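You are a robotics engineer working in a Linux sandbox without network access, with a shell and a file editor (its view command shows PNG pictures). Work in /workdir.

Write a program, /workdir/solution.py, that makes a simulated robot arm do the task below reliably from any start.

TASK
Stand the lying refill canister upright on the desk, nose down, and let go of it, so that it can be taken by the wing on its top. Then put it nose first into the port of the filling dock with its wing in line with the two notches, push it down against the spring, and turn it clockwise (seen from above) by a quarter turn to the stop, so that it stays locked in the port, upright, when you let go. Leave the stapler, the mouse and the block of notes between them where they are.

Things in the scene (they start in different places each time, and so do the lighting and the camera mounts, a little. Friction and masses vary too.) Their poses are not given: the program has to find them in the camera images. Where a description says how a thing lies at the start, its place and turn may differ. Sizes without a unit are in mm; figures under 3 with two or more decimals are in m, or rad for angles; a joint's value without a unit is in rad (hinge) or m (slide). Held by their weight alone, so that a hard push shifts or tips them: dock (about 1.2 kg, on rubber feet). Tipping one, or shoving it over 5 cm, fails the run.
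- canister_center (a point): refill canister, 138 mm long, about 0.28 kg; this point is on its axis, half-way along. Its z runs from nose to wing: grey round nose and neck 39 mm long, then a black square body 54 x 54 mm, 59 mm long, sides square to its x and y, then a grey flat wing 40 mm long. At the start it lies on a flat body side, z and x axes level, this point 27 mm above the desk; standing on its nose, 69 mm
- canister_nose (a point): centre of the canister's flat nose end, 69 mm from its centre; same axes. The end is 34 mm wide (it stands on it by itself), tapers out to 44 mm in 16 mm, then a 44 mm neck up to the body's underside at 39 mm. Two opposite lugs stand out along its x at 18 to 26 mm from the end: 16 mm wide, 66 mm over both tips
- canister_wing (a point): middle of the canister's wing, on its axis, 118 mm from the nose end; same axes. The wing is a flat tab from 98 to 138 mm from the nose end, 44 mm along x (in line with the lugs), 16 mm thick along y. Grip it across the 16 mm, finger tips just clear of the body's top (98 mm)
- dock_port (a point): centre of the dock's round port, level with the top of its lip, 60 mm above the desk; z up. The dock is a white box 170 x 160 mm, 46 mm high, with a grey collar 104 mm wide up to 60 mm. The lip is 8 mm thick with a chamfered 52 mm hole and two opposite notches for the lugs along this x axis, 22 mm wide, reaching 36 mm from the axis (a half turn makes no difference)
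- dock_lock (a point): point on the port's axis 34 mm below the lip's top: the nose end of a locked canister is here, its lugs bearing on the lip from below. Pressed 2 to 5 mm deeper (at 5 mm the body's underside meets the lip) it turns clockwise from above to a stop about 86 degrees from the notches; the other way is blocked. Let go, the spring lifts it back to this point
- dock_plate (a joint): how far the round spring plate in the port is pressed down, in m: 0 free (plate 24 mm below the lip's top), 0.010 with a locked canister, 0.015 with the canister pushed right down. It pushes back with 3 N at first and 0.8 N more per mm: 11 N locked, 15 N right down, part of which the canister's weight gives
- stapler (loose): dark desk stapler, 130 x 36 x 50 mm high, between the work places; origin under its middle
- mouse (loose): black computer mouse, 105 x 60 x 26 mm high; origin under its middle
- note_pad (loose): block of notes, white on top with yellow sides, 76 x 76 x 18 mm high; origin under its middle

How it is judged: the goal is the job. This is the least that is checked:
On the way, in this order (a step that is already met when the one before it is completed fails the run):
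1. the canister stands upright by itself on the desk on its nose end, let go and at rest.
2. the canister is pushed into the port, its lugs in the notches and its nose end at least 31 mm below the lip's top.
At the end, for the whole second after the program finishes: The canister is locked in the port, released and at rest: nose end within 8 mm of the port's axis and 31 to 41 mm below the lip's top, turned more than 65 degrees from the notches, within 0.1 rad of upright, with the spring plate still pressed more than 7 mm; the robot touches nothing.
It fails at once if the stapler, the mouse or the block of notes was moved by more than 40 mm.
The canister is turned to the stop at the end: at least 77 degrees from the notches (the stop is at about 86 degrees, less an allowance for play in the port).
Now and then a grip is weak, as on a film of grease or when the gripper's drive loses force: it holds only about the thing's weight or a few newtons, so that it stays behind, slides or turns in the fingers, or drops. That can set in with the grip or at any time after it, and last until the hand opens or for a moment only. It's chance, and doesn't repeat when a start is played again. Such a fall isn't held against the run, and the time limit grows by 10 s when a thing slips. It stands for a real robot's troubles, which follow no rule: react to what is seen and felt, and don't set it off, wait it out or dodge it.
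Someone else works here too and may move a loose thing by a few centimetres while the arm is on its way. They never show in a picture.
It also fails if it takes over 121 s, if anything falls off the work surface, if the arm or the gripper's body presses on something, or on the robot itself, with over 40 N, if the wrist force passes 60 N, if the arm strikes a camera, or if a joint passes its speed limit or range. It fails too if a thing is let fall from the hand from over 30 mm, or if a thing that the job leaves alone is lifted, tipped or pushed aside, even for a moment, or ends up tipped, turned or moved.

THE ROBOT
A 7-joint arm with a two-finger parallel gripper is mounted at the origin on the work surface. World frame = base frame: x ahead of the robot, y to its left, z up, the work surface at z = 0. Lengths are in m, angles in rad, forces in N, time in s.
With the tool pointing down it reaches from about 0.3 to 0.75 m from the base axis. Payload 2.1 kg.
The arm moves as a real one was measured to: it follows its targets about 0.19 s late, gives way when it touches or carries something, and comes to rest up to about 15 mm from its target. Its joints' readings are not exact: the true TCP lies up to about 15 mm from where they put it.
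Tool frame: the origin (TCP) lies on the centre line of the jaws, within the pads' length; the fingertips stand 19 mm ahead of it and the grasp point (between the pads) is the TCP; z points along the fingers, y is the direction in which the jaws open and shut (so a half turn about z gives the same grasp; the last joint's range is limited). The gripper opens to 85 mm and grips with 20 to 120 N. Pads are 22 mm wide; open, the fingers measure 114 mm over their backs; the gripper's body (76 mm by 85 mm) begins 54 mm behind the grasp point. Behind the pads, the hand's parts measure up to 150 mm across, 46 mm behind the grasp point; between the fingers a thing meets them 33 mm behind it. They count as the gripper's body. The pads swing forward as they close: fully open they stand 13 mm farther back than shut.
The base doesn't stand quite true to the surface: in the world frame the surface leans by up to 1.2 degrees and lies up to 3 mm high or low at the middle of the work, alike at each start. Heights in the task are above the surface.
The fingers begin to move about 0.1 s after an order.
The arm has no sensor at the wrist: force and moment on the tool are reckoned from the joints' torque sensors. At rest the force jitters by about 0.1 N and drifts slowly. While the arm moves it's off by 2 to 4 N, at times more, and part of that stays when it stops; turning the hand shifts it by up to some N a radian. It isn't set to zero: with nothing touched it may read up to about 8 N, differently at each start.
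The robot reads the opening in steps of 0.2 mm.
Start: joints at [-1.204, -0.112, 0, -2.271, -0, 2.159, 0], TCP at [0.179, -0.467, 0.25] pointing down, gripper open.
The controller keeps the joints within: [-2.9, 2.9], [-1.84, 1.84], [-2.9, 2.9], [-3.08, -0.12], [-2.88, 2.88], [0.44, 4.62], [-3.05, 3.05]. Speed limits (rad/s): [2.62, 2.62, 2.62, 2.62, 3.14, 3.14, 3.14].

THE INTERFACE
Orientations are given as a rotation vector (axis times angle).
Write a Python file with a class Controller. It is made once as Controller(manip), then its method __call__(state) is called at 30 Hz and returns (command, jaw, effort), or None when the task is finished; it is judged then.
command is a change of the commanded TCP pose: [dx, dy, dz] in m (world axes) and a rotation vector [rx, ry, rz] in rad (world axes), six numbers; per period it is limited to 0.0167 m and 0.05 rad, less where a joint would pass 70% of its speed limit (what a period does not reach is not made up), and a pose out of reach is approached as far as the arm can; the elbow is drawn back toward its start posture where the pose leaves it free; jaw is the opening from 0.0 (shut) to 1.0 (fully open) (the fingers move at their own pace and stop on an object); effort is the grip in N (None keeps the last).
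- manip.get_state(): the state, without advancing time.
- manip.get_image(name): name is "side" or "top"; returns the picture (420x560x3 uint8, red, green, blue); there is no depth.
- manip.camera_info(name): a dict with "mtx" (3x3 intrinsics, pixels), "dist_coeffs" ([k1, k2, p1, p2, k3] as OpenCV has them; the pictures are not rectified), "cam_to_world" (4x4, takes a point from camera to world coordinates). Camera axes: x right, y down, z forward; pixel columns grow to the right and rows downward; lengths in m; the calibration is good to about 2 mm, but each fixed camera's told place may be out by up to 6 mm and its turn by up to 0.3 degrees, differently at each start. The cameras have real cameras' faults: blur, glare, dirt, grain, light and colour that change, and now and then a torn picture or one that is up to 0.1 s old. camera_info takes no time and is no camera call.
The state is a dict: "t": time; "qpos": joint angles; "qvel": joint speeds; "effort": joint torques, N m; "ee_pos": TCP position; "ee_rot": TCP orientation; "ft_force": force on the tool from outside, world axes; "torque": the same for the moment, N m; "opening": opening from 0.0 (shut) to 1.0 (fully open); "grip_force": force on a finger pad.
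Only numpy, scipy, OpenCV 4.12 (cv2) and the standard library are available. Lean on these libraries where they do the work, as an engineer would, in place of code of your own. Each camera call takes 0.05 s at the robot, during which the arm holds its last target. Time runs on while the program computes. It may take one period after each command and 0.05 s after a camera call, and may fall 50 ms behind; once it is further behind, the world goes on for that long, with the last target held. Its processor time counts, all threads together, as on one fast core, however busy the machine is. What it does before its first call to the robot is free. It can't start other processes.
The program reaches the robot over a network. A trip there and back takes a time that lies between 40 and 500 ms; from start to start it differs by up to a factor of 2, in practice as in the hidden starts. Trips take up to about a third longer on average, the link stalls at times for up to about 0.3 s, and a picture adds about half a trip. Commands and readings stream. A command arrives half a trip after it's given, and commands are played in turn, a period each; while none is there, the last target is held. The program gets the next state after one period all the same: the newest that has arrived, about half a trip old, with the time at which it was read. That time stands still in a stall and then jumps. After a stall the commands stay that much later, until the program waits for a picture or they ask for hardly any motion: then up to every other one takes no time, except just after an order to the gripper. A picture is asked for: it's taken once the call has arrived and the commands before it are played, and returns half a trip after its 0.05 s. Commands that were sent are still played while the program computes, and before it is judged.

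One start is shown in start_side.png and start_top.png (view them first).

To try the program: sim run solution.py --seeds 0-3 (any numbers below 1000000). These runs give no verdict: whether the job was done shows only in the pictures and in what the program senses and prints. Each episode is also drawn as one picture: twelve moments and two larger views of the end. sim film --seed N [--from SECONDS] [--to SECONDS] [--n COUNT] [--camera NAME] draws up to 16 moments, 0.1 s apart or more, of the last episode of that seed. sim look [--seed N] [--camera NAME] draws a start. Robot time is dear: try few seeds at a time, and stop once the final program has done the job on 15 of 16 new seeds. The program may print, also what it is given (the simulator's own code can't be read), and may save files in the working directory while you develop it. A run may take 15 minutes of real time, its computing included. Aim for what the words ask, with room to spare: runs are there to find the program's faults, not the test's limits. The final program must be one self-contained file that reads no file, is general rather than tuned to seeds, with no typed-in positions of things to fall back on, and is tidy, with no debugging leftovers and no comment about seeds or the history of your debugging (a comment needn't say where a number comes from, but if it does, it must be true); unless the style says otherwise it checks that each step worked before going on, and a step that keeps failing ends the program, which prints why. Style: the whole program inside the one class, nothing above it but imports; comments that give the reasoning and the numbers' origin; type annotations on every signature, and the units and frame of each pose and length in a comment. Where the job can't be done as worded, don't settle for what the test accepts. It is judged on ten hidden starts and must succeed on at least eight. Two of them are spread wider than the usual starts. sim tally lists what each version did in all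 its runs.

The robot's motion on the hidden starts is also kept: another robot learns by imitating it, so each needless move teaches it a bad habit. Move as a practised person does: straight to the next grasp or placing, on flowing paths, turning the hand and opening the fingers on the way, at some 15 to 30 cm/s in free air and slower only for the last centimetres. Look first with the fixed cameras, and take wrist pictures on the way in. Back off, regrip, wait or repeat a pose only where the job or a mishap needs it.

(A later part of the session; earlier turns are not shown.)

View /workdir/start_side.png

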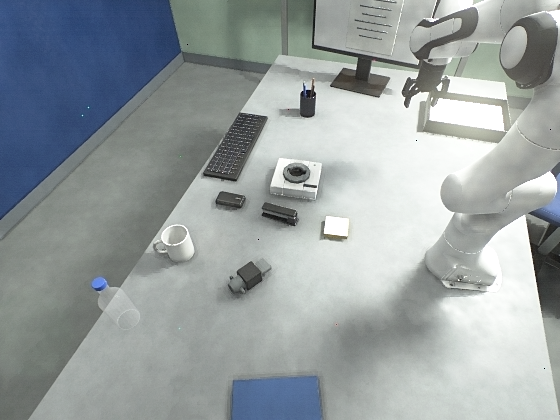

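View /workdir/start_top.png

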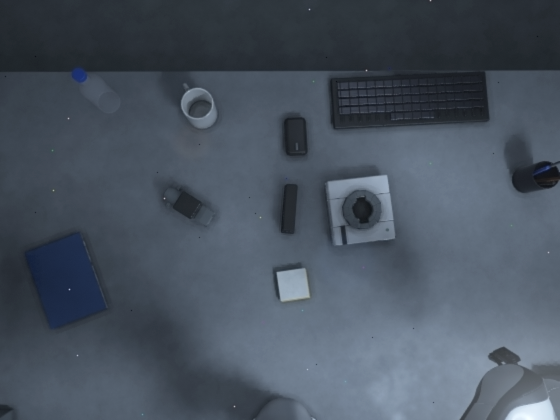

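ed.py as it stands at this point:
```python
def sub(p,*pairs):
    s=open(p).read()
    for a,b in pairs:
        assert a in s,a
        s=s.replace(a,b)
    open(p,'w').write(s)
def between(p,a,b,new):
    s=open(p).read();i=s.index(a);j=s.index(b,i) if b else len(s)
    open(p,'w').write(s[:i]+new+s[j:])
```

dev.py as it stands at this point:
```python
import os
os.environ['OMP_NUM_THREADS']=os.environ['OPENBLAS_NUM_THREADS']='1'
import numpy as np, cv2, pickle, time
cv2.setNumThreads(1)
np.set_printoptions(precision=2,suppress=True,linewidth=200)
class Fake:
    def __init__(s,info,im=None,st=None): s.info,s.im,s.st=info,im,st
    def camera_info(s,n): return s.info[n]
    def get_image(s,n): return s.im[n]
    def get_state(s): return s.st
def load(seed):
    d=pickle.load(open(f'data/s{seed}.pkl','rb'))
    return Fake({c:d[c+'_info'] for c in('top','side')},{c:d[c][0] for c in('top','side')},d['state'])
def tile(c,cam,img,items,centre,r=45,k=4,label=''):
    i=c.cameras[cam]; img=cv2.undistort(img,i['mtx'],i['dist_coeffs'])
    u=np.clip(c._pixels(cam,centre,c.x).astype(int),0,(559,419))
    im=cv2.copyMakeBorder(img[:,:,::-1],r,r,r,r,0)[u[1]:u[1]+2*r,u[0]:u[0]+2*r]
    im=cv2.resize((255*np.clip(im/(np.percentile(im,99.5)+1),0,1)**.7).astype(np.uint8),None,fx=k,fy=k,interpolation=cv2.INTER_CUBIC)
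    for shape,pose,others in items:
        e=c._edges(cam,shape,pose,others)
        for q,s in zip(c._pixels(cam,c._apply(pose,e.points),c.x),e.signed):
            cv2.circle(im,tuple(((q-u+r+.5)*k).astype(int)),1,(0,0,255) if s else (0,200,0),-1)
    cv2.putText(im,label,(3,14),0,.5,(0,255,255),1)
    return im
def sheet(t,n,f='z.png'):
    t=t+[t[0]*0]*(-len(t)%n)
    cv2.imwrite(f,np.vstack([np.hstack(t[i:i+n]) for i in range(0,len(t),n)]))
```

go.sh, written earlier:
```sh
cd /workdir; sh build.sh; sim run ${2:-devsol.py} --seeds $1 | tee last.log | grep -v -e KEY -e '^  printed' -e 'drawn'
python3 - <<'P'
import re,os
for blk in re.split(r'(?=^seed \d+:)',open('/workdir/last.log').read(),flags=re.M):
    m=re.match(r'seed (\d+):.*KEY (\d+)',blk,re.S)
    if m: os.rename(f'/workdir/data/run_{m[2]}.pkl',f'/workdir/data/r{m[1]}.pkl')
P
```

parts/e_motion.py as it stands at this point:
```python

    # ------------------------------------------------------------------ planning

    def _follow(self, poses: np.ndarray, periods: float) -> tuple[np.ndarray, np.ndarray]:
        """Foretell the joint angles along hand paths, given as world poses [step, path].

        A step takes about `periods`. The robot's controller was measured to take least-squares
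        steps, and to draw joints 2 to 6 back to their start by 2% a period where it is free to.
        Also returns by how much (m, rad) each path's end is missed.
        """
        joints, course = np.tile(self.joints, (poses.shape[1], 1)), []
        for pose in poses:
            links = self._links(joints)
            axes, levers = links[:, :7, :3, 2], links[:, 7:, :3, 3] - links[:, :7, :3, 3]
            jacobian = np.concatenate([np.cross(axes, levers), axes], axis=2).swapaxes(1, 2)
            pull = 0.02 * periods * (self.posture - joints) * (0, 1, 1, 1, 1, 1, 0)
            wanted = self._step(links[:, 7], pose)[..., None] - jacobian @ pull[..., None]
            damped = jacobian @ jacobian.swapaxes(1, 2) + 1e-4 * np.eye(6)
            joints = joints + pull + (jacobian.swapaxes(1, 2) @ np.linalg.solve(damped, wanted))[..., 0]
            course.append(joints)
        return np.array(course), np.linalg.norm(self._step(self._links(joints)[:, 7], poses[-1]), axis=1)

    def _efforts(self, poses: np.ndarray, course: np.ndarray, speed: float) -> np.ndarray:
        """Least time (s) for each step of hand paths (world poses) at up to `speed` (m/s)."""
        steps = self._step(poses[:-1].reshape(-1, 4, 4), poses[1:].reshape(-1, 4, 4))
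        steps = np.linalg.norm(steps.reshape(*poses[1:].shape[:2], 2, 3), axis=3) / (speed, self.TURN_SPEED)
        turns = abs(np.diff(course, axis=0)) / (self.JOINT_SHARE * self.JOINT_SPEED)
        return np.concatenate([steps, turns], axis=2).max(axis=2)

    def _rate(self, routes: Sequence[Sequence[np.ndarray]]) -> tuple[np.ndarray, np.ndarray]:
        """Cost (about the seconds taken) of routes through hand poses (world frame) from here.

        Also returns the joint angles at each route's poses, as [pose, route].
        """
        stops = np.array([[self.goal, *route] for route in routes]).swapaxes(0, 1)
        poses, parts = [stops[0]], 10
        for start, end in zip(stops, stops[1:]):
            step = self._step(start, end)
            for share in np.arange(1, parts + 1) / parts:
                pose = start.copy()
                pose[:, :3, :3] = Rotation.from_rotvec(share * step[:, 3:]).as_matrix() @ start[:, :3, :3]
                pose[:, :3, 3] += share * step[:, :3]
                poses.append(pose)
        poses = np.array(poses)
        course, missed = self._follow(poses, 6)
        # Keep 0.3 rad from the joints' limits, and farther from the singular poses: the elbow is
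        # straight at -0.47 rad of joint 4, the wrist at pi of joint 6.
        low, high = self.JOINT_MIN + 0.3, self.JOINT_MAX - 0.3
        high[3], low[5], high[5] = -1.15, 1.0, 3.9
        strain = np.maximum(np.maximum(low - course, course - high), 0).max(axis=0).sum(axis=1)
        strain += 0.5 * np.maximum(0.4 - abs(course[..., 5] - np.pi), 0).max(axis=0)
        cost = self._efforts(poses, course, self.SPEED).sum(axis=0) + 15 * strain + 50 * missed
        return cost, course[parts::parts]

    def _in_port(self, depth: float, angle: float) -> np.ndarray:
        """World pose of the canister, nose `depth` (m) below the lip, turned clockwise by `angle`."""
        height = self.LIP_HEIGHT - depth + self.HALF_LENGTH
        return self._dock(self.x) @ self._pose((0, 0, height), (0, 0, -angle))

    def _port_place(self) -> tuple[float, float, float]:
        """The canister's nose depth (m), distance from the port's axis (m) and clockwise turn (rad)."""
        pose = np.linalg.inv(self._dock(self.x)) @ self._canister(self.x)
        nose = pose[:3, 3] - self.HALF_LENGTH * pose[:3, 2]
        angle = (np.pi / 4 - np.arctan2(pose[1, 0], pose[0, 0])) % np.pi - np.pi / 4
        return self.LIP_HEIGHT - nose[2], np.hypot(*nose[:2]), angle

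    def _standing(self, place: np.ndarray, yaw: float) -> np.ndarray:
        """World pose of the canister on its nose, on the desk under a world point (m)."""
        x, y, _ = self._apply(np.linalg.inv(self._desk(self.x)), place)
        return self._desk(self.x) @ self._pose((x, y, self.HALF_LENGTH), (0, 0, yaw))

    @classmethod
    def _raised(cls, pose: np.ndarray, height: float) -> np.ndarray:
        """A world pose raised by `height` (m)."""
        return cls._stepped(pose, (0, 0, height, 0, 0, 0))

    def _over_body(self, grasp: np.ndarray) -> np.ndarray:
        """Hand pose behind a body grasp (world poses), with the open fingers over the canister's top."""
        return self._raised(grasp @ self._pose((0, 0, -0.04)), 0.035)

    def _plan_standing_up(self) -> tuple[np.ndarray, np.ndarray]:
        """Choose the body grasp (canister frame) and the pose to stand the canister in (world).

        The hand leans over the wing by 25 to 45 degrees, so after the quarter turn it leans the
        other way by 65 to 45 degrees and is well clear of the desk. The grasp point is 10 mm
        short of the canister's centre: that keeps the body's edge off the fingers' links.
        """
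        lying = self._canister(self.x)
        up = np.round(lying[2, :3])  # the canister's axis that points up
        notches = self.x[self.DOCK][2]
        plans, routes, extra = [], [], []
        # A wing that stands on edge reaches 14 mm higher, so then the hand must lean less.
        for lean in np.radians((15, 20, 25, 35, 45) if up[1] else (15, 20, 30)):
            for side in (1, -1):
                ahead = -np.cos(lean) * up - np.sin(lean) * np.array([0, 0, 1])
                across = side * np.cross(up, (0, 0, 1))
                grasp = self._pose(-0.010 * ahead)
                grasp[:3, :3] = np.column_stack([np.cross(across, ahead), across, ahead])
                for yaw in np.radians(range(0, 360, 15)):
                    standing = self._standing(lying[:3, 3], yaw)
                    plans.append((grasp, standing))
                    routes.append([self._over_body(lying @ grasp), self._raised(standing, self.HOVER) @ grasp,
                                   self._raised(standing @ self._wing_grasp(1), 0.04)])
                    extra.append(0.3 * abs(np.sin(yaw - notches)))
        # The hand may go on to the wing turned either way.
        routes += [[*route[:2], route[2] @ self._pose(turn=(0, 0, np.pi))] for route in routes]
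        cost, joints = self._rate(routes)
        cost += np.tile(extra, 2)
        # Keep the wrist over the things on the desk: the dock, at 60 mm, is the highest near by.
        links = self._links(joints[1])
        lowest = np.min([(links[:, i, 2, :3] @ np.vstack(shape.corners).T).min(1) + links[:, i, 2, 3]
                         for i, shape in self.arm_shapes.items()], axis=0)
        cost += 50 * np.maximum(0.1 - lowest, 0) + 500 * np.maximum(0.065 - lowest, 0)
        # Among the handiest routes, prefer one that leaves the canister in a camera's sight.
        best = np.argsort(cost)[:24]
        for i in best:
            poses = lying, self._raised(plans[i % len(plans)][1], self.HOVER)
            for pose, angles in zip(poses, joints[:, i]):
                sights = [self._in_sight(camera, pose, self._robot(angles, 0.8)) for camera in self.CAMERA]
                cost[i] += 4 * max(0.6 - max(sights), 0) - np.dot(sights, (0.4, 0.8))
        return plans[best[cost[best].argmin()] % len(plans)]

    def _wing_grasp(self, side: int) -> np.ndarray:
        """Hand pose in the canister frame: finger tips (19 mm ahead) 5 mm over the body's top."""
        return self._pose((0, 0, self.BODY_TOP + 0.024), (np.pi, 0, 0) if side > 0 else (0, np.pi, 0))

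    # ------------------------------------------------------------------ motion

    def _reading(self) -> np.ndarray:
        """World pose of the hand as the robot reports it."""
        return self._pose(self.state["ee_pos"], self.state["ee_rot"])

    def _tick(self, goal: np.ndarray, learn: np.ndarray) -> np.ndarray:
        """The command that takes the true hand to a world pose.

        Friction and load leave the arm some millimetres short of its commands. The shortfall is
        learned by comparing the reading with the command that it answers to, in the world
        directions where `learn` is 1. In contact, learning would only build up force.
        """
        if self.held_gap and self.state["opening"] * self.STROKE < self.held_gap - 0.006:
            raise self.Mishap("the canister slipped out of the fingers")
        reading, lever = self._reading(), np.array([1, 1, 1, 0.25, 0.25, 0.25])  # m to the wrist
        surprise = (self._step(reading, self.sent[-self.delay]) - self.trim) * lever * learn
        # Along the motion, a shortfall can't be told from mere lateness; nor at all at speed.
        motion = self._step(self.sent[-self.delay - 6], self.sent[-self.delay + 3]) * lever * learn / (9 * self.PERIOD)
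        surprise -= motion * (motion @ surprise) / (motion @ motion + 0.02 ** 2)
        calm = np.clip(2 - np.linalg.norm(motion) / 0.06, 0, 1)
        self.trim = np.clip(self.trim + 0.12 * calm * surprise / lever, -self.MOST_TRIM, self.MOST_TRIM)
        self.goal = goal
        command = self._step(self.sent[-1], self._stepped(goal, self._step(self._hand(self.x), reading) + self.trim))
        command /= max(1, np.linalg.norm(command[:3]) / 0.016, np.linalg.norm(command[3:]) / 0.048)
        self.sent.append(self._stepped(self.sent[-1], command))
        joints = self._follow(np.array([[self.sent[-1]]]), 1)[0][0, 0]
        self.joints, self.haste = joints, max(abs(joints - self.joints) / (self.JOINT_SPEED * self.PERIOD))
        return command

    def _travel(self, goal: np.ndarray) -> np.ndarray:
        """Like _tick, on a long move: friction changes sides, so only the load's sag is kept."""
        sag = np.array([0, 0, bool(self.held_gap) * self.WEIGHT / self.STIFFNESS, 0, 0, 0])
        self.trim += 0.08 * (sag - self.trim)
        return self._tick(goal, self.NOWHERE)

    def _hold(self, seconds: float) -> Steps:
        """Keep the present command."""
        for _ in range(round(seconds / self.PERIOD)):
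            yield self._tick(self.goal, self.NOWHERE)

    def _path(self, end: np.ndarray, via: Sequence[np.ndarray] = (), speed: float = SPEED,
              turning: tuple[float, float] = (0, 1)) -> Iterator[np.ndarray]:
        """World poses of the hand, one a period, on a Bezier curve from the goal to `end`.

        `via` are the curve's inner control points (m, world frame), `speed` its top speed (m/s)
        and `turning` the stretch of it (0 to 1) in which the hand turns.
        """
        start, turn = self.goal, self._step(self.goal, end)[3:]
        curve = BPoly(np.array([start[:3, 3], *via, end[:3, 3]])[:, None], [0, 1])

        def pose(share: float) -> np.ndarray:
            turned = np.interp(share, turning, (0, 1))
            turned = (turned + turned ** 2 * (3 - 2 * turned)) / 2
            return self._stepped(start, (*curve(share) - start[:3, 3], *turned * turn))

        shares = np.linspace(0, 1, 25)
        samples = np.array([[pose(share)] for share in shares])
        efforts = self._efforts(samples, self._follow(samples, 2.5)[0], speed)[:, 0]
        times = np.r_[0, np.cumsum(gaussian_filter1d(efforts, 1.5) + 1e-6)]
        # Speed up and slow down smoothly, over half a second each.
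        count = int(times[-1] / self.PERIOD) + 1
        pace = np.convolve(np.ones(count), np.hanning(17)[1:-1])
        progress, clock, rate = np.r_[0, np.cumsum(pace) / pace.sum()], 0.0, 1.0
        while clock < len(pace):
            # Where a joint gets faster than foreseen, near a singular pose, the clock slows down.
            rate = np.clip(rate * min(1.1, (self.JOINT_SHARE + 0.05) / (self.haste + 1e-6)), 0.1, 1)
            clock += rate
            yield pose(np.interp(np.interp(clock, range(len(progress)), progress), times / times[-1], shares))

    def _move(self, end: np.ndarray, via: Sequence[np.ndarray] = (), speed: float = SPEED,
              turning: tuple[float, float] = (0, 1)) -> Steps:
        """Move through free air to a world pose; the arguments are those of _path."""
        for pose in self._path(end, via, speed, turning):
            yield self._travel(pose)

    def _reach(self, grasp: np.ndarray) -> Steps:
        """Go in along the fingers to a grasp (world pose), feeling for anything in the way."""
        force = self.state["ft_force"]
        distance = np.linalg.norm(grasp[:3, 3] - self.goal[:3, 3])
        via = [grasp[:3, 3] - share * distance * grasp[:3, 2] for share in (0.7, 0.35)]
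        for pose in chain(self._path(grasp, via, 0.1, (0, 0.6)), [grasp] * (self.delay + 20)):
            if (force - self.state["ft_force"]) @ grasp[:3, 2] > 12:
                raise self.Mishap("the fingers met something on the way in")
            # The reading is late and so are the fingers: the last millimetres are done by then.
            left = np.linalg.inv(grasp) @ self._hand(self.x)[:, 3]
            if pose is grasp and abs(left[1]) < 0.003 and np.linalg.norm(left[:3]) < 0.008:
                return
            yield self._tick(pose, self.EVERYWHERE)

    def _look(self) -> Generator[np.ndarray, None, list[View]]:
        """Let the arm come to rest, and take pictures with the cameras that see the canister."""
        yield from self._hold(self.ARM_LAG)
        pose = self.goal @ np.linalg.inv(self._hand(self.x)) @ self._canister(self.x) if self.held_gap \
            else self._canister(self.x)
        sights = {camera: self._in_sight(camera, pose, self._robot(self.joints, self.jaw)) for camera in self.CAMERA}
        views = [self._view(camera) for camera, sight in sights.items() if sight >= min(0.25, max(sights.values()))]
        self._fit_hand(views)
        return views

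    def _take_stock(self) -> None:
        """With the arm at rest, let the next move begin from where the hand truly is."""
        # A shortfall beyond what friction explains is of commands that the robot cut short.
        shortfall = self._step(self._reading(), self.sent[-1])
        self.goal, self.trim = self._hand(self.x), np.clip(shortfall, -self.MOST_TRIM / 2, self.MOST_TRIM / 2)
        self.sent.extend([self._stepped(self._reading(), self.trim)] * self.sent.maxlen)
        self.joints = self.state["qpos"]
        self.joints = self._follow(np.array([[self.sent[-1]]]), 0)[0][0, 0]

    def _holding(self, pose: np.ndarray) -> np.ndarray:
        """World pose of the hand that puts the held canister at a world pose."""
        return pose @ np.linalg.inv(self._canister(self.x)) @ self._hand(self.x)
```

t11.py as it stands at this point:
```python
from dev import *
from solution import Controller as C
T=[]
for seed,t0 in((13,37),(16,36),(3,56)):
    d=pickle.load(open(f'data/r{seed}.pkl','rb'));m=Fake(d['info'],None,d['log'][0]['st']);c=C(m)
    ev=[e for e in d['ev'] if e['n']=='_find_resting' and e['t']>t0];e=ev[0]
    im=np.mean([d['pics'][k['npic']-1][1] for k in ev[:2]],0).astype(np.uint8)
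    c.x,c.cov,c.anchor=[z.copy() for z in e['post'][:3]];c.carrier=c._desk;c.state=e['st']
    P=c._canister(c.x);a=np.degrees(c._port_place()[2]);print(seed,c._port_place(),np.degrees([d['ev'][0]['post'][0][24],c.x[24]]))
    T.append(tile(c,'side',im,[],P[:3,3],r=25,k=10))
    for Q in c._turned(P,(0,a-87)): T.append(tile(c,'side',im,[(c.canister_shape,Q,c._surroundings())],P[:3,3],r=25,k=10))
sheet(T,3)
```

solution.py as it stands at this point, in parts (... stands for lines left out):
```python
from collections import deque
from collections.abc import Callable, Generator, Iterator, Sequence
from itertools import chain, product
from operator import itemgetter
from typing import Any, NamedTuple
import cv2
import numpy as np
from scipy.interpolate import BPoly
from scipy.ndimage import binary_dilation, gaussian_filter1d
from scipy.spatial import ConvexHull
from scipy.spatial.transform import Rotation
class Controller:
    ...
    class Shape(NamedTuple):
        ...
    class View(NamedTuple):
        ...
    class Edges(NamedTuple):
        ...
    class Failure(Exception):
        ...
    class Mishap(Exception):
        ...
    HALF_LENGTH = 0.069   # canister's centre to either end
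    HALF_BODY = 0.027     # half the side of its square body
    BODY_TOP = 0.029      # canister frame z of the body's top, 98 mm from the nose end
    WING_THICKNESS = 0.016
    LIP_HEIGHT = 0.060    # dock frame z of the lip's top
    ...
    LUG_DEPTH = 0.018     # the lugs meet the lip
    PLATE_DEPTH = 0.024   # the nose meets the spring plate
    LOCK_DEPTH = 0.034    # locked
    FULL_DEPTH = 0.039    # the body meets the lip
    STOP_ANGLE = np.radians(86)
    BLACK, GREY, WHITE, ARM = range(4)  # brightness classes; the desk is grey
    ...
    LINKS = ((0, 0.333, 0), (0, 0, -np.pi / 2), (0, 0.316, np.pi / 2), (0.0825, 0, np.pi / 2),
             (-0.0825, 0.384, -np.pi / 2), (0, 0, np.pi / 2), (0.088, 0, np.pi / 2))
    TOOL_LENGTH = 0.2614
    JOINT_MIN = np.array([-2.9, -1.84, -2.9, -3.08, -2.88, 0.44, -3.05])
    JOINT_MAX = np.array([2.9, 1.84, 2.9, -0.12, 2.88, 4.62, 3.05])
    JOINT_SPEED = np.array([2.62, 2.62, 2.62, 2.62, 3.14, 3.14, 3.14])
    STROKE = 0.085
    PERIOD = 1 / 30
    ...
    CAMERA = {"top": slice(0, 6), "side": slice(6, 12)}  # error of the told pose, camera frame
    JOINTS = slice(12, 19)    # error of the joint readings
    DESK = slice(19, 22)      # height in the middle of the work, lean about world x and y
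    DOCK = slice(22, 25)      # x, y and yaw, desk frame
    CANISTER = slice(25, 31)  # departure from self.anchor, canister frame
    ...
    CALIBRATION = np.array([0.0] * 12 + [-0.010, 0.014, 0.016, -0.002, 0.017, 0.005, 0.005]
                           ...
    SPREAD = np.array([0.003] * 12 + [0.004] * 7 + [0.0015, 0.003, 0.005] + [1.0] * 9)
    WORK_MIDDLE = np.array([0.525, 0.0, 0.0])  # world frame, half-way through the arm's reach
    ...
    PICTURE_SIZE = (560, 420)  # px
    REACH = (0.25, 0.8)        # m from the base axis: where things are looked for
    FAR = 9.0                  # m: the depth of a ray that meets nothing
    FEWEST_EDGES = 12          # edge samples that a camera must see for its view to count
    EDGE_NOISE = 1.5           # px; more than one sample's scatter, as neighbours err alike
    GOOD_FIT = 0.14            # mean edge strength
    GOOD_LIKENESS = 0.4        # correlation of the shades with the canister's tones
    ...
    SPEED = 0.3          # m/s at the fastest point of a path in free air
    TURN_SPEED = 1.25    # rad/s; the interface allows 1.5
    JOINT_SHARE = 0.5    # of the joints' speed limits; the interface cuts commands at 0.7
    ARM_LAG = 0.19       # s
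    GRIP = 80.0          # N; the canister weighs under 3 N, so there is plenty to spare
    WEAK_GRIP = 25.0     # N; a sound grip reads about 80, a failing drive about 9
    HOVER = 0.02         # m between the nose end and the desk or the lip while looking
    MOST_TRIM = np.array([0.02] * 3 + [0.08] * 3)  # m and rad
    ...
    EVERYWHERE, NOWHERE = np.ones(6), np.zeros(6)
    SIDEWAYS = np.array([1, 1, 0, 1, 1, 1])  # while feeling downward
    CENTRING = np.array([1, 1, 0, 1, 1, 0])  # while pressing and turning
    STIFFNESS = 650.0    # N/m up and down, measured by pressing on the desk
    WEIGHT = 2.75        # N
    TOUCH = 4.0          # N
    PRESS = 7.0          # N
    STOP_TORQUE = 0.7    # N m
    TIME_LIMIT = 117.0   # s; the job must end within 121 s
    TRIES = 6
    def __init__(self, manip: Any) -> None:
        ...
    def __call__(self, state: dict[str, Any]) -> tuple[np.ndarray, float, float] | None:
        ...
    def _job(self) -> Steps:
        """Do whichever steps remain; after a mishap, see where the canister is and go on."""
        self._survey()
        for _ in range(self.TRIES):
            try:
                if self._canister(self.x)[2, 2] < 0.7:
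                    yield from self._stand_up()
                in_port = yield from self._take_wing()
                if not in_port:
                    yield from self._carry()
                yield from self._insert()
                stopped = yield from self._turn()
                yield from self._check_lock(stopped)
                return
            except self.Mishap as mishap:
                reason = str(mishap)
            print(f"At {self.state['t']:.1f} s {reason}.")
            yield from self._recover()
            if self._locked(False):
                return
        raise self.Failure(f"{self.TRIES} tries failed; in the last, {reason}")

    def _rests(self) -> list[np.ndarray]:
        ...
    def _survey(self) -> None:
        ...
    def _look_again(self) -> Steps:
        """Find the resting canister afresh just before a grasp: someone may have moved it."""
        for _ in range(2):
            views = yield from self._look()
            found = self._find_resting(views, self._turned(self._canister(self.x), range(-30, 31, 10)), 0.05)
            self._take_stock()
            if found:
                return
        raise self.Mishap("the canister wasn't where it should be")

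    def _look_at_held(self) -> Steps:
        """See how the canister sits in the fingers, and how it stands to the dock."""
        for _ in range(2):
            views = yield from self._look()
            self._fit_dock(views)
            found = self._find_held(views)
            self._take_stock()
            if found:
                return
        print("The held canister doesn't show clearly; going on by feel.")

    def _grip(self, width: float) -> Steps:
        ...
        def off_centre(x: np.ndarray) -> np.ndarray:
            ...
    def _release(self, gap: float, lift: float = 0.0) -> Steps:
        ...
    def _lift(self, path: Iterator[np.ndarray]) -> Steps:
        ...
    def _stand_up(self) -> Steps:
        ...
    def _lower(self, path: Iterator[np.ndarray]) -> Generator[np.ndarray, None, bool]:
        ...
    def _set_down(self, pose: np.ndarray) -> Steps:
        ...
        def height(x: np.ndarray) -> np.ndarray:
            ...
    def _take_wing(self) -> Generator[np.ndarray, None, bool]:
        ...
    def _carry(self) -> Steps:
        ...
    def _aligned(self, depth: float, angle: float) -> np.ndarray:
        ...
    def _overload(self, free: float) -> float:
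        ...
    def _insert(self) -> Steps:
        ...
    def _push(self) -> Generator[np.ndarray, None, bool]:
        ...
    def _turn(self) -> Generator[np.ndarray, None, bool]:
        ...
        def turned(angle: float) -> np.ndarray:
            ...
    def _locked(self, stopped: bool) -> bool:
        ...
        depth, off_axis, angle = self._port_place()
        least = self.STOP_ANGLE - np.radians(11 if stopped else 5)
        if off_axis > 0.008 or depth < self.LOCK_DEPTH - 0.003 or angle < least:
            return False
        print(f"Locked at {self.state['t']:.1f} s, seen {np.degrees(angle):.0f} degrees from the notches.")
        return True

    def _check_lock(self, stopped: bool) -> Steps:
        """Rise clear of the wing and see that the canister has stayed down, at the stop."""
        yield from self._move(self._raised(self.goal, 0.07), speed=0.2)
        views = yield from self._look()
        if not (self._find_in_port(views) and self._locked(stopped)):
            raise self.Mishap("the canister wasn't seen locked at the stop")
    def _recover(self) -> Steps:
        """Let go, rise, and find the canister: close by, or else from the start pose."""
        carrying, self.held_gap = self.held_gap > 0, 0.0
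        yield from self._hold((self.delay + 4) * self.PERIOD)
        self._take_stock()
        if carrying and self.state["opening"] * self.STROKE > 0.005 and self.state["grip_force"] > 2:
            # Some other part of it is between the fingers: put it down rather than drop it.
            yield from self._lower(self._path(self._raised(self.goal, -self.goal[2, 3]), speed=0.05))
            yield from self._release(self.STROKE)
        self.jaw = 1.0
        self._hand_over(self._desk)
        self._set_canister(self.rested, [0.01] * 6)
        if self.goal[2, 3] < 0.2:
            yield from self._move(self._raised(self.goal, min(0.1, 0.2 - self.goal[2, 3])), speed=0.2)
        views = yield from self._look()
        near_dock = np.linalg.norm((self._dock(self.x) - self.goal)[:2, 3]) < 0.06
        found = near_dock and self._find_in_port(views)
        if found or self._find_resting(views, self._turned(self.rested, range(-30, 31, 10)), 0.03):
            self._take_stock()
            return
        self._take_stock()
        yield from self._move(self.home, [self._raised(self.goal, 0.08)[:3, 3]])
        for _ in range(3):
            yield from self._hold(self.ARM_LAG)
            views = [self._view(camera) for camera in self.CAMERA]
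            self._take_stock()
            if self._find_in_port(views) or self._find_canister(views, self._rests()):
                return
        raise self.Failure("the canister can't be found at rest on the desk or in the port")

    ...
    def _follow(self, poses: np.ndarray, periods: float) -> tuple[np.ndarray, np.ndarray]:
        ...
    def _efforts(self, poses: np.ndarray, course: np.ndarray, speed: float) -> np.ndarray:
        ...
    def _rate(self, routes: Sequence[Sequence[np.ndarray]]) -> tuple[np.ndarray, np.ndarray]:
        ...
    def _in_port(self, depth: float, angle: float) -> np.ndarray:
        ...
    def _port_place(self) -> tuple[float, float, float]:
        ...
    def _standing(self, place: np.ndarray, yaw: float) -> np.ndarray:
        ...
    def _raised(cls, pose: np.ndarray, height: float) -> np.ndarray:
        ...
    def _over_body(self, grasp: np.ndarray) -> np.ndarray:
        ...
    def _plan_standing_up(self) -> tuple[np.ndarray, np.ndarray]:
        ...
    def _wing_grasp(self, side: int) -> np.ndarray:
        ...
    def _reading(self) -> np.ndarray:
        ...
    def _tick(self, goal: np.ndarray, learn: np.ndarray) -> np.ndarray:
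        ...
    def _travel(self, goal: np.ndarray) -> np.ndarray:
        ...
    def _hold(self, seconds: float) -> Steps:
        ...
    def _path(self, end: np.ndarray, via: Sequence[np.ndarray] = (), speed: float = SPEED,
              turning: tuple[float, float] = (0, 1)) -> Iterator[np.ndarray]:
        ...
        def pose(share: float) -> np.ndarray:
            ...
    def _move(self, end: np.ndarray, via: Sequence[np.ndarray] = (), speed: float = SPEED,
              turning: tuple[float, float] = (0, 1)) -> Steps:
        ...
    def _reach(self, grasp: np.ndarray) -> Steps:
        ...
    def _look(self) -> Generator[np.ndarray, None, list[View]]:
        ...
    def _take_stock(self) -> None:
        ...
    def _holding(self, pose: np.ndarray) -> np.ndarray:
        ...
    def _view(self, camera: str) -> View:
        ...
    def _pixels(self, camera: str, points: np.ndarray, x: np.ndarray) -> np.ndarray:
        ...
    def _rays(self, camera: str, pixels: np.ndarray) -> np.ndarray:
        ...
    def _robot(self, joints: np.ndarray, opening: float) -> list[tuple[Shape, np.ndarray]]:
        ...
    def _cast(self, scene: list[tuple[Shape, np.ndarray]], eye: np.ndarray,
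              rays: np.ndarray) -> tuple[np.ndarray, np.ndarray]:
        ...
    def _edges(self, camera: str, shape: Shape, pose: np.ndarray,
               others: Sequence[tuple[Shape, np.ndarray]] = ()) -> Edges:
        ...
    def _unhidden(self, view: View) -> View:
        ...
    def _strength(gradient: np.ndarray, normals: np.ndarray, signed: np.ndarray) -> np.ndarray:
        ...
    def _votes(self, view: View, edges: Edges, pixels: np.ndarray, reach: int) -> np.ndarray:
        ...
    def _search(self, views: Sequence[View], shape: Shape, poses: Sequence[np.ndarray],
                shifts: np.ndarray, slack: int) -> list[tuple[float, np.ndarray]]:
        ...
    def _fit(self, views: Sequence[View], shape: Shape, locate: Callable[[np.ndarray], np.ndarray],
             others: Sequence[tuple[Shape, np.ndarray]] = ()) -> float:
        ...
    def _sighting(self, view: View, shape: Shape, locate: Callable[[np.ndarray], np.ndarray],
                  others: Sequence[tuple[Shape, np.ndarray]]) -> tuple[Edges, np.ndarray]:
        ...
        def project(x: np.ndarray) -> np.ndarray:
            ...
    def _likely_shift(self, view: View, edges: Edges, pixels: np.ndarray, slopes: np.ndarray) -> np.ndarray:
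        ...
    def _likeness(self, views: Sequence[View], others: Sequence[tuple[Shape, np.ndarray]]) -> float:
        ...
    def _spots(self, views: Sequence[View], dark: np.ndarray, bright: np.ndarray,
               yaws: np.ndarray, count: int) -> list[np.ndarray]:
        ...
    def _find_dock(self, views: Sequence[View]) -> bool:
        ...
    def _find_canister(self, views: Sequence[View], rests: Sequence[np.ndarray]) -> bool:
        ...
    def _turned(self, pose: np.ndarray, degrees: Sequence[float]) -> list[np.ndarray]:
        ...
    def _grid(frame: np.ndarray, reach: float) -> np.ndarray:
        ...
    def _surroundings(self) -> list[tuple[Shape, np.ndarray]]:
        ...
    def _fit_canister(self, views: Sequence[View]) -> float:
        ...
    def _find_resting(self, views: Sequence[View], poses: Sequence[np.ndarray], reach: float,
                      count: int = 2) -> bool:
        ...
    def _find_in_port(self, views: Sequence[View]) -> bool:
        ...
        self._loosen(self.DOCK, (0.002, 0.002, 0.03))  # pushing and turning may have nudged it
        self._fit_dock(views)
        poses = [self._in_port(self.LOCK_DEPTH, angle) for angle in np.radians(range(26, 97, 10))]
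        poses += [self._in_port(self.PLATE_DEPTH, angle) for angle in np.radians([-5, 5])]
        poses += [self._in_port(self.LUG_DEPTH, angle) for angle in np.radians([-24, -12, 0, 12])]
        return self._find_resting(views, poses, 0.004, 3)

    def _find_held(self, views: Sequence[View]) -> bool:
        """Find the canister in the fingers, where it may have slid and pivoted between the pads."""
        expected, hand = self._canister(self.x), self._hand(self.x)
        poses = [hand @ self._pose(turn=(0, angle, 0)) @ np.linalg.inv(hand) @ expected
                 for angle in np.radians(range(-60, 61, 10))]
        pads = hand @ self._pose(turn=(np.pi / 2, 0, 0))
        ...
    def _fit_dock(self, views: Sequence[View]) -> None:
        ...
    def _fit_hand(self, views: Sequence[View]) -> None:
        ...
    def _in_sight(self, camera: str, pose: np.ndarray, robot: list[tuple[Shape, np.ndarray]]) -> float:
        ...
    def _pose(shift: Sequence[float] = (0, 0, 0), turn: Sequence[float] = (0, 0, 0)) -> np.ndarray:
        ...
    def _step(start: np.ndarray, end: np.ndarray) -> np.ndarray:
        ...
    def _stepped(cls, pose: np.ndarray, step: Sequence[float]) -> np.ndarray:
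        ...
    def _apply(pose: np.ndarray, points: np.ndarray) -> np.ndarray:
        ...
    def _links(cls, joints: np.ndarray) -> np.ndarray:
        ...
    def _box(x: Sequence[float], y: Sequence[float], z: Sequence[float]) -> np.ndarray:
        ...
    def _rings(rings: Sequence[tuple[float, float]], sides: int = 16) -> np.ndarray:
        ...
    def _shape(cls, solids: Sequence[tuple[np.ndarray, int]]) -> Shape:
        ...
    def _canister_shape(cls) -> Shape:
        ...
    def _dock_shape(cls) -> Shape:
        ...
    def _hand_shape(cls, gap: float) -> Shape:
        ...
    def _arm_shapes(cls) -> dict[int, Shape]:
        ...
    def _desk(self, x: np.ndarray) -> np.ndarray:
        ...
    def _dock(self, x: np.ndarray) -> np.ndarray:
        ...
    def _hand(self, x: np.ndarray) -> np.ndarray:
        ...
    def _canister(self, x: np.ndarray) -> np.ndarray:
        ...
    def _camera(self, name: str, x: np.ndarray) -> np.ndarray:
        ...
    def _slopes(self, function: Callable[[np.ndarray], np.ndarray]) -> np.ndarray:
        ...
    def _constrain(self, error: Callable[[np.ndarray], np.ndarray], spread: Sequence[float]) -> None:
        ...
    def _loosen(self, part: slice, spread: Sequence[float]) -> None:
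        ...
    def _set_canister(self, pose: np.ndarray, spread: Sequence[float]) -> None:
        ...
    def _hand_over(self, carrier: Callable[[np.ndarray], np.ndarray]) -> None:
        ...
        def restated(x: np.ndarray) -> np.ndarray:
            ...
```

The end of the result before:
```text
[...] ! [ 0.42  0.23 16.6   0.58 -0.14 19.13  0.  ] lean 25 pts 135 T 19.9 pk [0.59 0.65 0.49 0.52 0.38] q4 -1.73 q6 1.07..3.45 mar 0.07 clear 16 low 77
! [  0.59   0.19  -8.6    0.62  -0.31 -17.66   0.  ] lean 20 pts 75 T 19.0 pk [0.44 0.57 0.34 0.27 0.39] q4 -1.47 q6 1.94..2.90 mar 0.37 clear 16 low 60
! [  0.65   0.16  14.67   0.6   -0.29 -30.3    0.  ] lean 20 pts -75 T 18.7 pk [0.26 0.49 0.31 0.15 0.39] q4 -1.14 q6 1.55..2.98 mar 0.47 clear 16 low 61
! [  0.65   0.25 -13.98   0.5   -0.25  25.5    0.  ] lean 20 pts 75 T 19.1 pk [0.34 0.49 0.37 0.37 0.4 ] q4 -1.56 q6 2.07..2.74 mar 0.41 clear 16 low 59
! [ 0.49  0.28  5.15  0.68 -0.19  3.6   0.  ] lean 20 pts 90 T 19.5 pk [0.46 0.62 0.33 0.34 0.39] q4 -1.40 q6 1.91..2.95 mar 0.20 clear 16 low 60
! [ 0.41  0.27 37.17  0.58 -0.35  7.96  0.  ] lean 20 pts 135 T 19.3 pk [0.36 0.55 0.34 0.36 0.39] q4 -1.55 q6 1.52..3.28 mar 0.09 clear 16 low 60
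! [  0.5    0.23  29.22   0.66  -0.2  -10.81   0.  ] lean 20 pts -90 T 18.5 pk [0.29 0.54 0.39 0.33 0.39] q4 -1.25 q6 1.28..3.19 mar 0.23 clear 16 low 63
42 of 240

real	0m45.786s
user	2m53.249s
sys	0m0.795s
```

```bash
cd /workdir; python3 - <<'E'
from ed import *
sub('parts/e_motion.py',("grasp = self._pose(-0.010 * ahead)","grasp = self._pose(-0.010 * ahead + (0, 0, 0.011 * (lean < 0.5)))"),
("""        The hand leans over the wing by 25 to 45 degrees, so after the quarter turn it leans the
        other way by 65 to 45 degrees and is well clear of the desk. The grasp point is 10 mm
        short of the canister's centre: that keeps the body's edge off the fingers' links.""",
"""        The hand leans over the wing by 15 to 45 degrees, so after the quarter turn it leans the
        other way by 75 to 45 degrees. The grasp point is 10 mm short of the canister's centre,
        which keeps the body's edge off the fingers' links. A hand that will end up nearly level
        grips 11 mm nearer to the wing, which keeps the wrist that much higher."""))
E
cat > summ.py <<'E'
from dev import *
import sys
from solution import Controller as C
np.set_printoptions(precision=1)
for seed in sys.argv[1:]:
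    d=pickle.load(open(f'data/r{seed}.pkl','rb'));L=d['log'];c=C(Fake(d['info'],None,L[0]['st']));S=np.array([1e3]*3+[57.3]*3)
    def setc(x,a,car,st): c.x,c.anchor,c.carrier,c.state=x,a,getattr(c,car),st
    out=[];ph=None;t0=0
    pp=[]
    for i,l in enumerate(L):
        setc(l['x'],l['anchor'],l['carrier'],l['st']);p=l['ph']
        top=[w for w in('reach','grip','lift','set_down','release','insert','turn','check_lock','recover','move') if w in p]
        top=top[0] if top else ph
        if top!=ph:
            out.append('%s %.1f'%(top,l['st']['t']))
            if ph=='grip': out[-1]='[err %s] '%(C._step(L[i-4]['goal'],c._hand(c.x))[:3]*1e3)+out[-1]
            ph=top
        if 'insert' in p or 'turn' in p: pp.append((*c._port_place(),'turn' in p,l['st']['t'],l['st']['torque'][2]))
    print(seed,'delay',d['delay'],' | '.join(out))
    if pp:
        pp=np.array(pp);a=pp[pp[:,3]==0];b=pp[pp[:,3]==1]
        print('   off at depth -10,0,8,16,30:',np.array([a[np.argmax(a[:,0]>k/1e3),1]*1e3 for k in(-10,0,8,16,30)]),'t on lip %.1f'%(((a[:,0]>.014)&(a[:,0]<.021)).sum()/30),*(('depth %.1f'%(b[:,0].max()*1e3),'off max %.1f'%(b[:,1].max()*1e3),'angle %.1f'%(b[:,2].max()*57.3),'tq %.1f'%(b[:,5].max()-b[0,5])) if len(b) else ()))
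    o=[]
    for e in d['ev']:
        if e['n'] in('_find_resting','_find_held','_fit_hand'):
            setc(e['pre'][0],e['pre'][2],e['pre'][3],e['st']);a=c._canister(c.x);h=c._hand(c.x)
            setc(e['post'][0],e['post'][2],e['post'][3],e['st']);b=c._canister(c.x);H=c._hand(c.x)
            if e['n']=='_fit_hand': o.append('\n   %.1f %s %s dh%s'%(e['t'],''.join(k[0] for k in e['cams']),e['notes'],C._step(h,H)[:3]*1e3))
            else: o.append('%s %s %s dc%s'%(e['n'][6:],e['r'],e['notes'],C._step(a,b)*S if e['t']>2 else ''))
    print('  ',*o,'\n   dq',c.x[12:22]*1e3)
E
sh go.sh 13,16,20,21; python3 summ.py 13 16 20 21
```

```text
seed 13: ran (37.77 s, 1.57 s of it while the program computed)
  peaks (forces smoothed over 0.04 s; joint_speed as a share of its limit): {'wrist_N': 27.07, 'joint_speed': 0.54}; upsets: ['canister was moved 32 mm at 4.6 s']
    Locked at 36.1 s, seen 85 degrees from the notches.
seed 16: ran (34.13 s, 1.69 s of it while the program computed)
  peaks (forces smoothed over 0.04 s; joint_speed as a share of its limit): {'wrist_N': 28.45, 'joint_speed': 0.52}; upsets: ['canister was moved 20 mm at 4.2 s']
    Locked at 32.5 s, seen 85 degrees from the notches.
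seed 20: ran (48.03 s, 1.75 s of it while the program computed)
  peaks (forces smoothed over 0.04 s; joint_speed as a share of its limit): {'wrist_N': 39.72, 'joint_speed': 0.53}; upsets: ['canister was moved 26 mm at 4.7 s']
    At 35.9 s the canister wasn't seen locked at the stop.
    Locked at 46.4 s, seen 76 degrees from the notches.
seed 21: ran (37.13 s, 1.49 s of it while the program computed)
  peaks (forces smoothed over 0.04 s; joint_speed as a share of its limit): {'wrist_N': 31.23, 'joint_speed': 0.5}
    Locked at 35.5 s, seen 91 degrees from the notches.
4 run
13 delay 16 move 0.0 | reach 5.8 | grip 8.2 | [err [-0.3  2.3  1.4]] lift 9.0 | set_down 11.2 | release 13.9 | move 14.9 | reach 17.7 | grip 19.9 | [err [ 1.  -0.9  2.4]] lift 20.6 | insert 23.6 | turn 30.3 | release 33.5 | check_lock 34.6
   off at depth -10,0,8,16,30: [2.5 3.2 1.6 0.5 0.3] t on lip 0.5 depth 40.1 off max 3.6 angle 91.2 tq 2.5
   resting True c0.35 L0.79 c0.26 L0.74 c0.36 L0.80 c0.26 L0.73 c0.15 L0.69 c0.14 L0.69 dc 
   0.8 ts h0.45 dh[ 0.3 -0.6  1. ] 
   6.2 t h0.42 dh[-0.6  2.1  0.6] resting True c0.21 L0.80 c0.22 L0.80 dc[-14.9 -26.8  -0.2  -0.    0.   -2.9] 
   12.2 ts h0.34 dh[-0.  -0.4 -0.6] held True c0.26 L0.63 c0.31 L0.63 dc[-0.2  0.4  1.5 -0.  -0.   0.1] 
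   18.3 s h0.46 dh[ 0.1 -0.   0. ] resting True c0.45 L0.68 c0.43 L0.67 dc[ 1.4 -0.8 -0.  -0.   0.  -0.3] 
   24.3 s h0.39 dh[-0.1 -0.1  0.1] held True c0.41 L0.59 c0.43 L0.60 dc[-2.1  0.1  0.8 -0.   0.1  0. ] 
   36.1 s h0.49 dh[0.  0.1 0.1] resting True c0.35 L0.79 c0.31 L0.83 c0.33 L0.75 dc[ 1.2 -1.4  5.9 -0.3 -0.2  4.6] 
   dq [-8.  12.5 16.5 -0.4 16.1  7.   5.4 -3.7  9.6  8.1]
16 delay 15 move 0.0 | reach 5.1 | grip 7.6 | [err [1.4 2.  2.2]] lift 8.4 | set_down 10.8 | release 13.6 | move 14.4 | reach 16.8 | grip 19.2 | [err [-5.4 -1.1  2.5]] lift 19.9 | insert 22.6 | turn 26.9 | release 30.0 | check_lock 31.1
   off at depth -10,0,8,16,30: [1.5 1.9 3.9 3.  1.6] t on lip 0.3 depth 40.3 off max 3.3 angle 92.0 tq 1.4
   resting True c0.36 L0.74 c0.30 L0.74 c0.16 L0.65 c0.34 L0.73 c0.27 L0.72 c0.15 L0.61 dc 
   0.7 ts h0.47 dh[ 0.1 -1.1  1.6] 
   5.8 ts h0.46 dh[-2.  -2.  -2.7] resting True c0.39 L0.77 c0.38 L0.78 dc[20.1 -4.  -0.2  0.  -0.   1.2] 
   11.8 ts h0.25 dh[-0.4  0.6 -0.5] held True c0.29 L0.64 c0.29 L0.64 dc[-0.   0.3  0.2 -0.2 -0.1  0. ] 
   17.8 ts h0.26 dh[0.  0.2 0.2] resting True c0.31 L0.68 c0.31 L0.68 dc[ 2.6  1.7 -0.1  0.  -0.1 -1.2] 
   23.1 s h0.21 dh[ 0.  -0.1  0.1] held True c0.45 L0.75 c0.47 L0.79 dc[-1.2 -0.2  1.  -0.   0.   0. ] 
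   32.5 s h0.43 dh[0.3 0.3 0.4] resting True c0.42 L0.78 c0.41 L0.76 c0.40 L0.76 dc[   1.     0.2    5.7   -0.9    1.6 -175.3] 
   dq [-9.5 13.7 14.1 -2.7 17.7  4.8  4.9 -3.2  9.8  7.1]
20 delay 18 move 0.0 | reach 5.7 | grip 8.2 | [err [2.3 2.2 2.2]] lift 9.2 | set_down 11.5 | release 14.7 | move 15.8 | reach 18.6 | grip 21.6 | [err [ 1.6 -1.2  2.4]] lift 22.5 | insert 25.1 | turn 29.6 | release 32.8 | check_lock 34.1 | recover 35.0 | move 36.9 | reach 38.3 | grip 39.7 | [err [-0.2  0.4 -0.1]] insert 40.6 | turn 42.2 | release 43.5 | check_lock 44.7
   off at depth -10,0,8,16,30: [2.  0.4 0.9 0.8 0.5] t on lip 0.2 depth 40.0 off max 4.0 angle 90.9 tq 1.8
   resting True c0.32 L0.73 c0.26 L0.69 c0.15 L0.37 c0.25 L0.70 c0.32 L0.72 c0.13 L0.39 dc 
   1.1 ts h0.46 dh[ 0.7 -1.4  1.8] 
   6.4 t h0.31 dh[-2.1  0.7 -1.3] resting True c0.26 L0.76 c0.25 L0.74 dc[-21.4  16.2   0.4   0.    0.    1.5] 
   12.7 ts h0.40 dh[ 1.8 -1.3 -0.7] held True c0.28 L0.59 c0.29 L0.47 dc[ 0.5 -2.1 -1.6  1.1  0.3 -0. ] 
   19.9 ts h0.37 dh[-0.   0.3  0.4] resting True c0.36 L0.64 c0.35 L0.62 dc[ 0.9  9.1  0.1  0.  -0.1  3.2] 
   25.9 s h0.31 dh[-0.   0.   0.1] held True c0.37 L0.58 c0.38 L0.58 dc[ 0.8  0.1  0.3  0.  -0.1  0. ] 
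   35.9 s h0.52 dh[-0.   0.   0.2] resting True c0.29 L0.68 c0.30 L0.71 c0.30 L0.69 dc[ 0.2  1.4  5.7 -0.1  0.1 11.1] 
   37.6 s h0.25 dh[-0.  -0.1 -0.1] resting True c0.28 L0.68 c0.29 L0.70 c0.26 L0.74 dc[ 0.4  0.9  5.7 -0.1  0.1 11.6] 
   46.4 s h0.50 dh[0.  0.  0.1] resting True c0.32 L0.68 c0.31 L0.75 c0.31 L0.66 dc[-0.5 -0.   5.6  0.4  0.5 11.8] 
   dq [-9.6 15.5 15.7  0.7 21.7  8.4  4.9 -2.3 10.2  9.7]
21 delay 18 move 0.0 | reach 4.2 | grip 7.0 | [err [1.7 2.5 2.3]] lift 7.8 | set_down 9.8 | release 13.4 | move 14.4 | reach 16.7 | grip 18.9 | [err [-4.6 -1.4  2.1]] lift 19.9 | insert 22.2 | turn 29.4 | release 32.5 | check_lock 33.8
   off at depth -10,0,8,16,30: [1.9 2.3 3.6 2.5 0.6] t on lip 2.9 depth 39.3 off max 3.4 angle 92.6 tq 1.5
   resting True c0.27 L0.77 c0.27 L0.78 c0.21 L0.75 c0.19 L0.75 c0.15 L0.40 c0.14 L0.42 dc 
   1.0 ts h0.37 dh[-0.4 -0.2 -0.2] 
   4.8 t h0.44 dh[ 0.7  4.  -0.7] resting True c0.30 L0.64 c0.29 L0.64 dc[ 0.8 -1.9  0.  -0.  -0.  -0.4] 
   11.4 ts h0.50 dh[ 1.2 -1.   1.6] held True c0.30 L0.67 c0.32 L0.68 dc[-0.2 -0.5  0.2 -0.4  0.2 -0. ] 
   17.4 s h0.42 dh[ 0.3 -0.3 -0.1] resting True c0.36 L0.61 c0.34 L0.60 dc[ 4.   2.1 -0.1 -0.   0.  -0.3] 
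   22.8 s h0.30 dh[-0.  -0.2  0. ] held True c0.24 L0.45 c0.25 L0.45 dc[-1.1  0.3  0.3 -0.   0.   0. ] 
   35.5 s h0.35 dh[ 0.1 -0.2 -0. ] resting True c0.26 L0.53 c0.26 L0.56 c0.17 L0.46 dc[ 4.6 -4.5  5.  -0.4 -0.1 -1.1] 
   dq [-9.9 14.8 18.3 -0.2 23.   6.7  4.5 -3.6  9.4  9.2]
```

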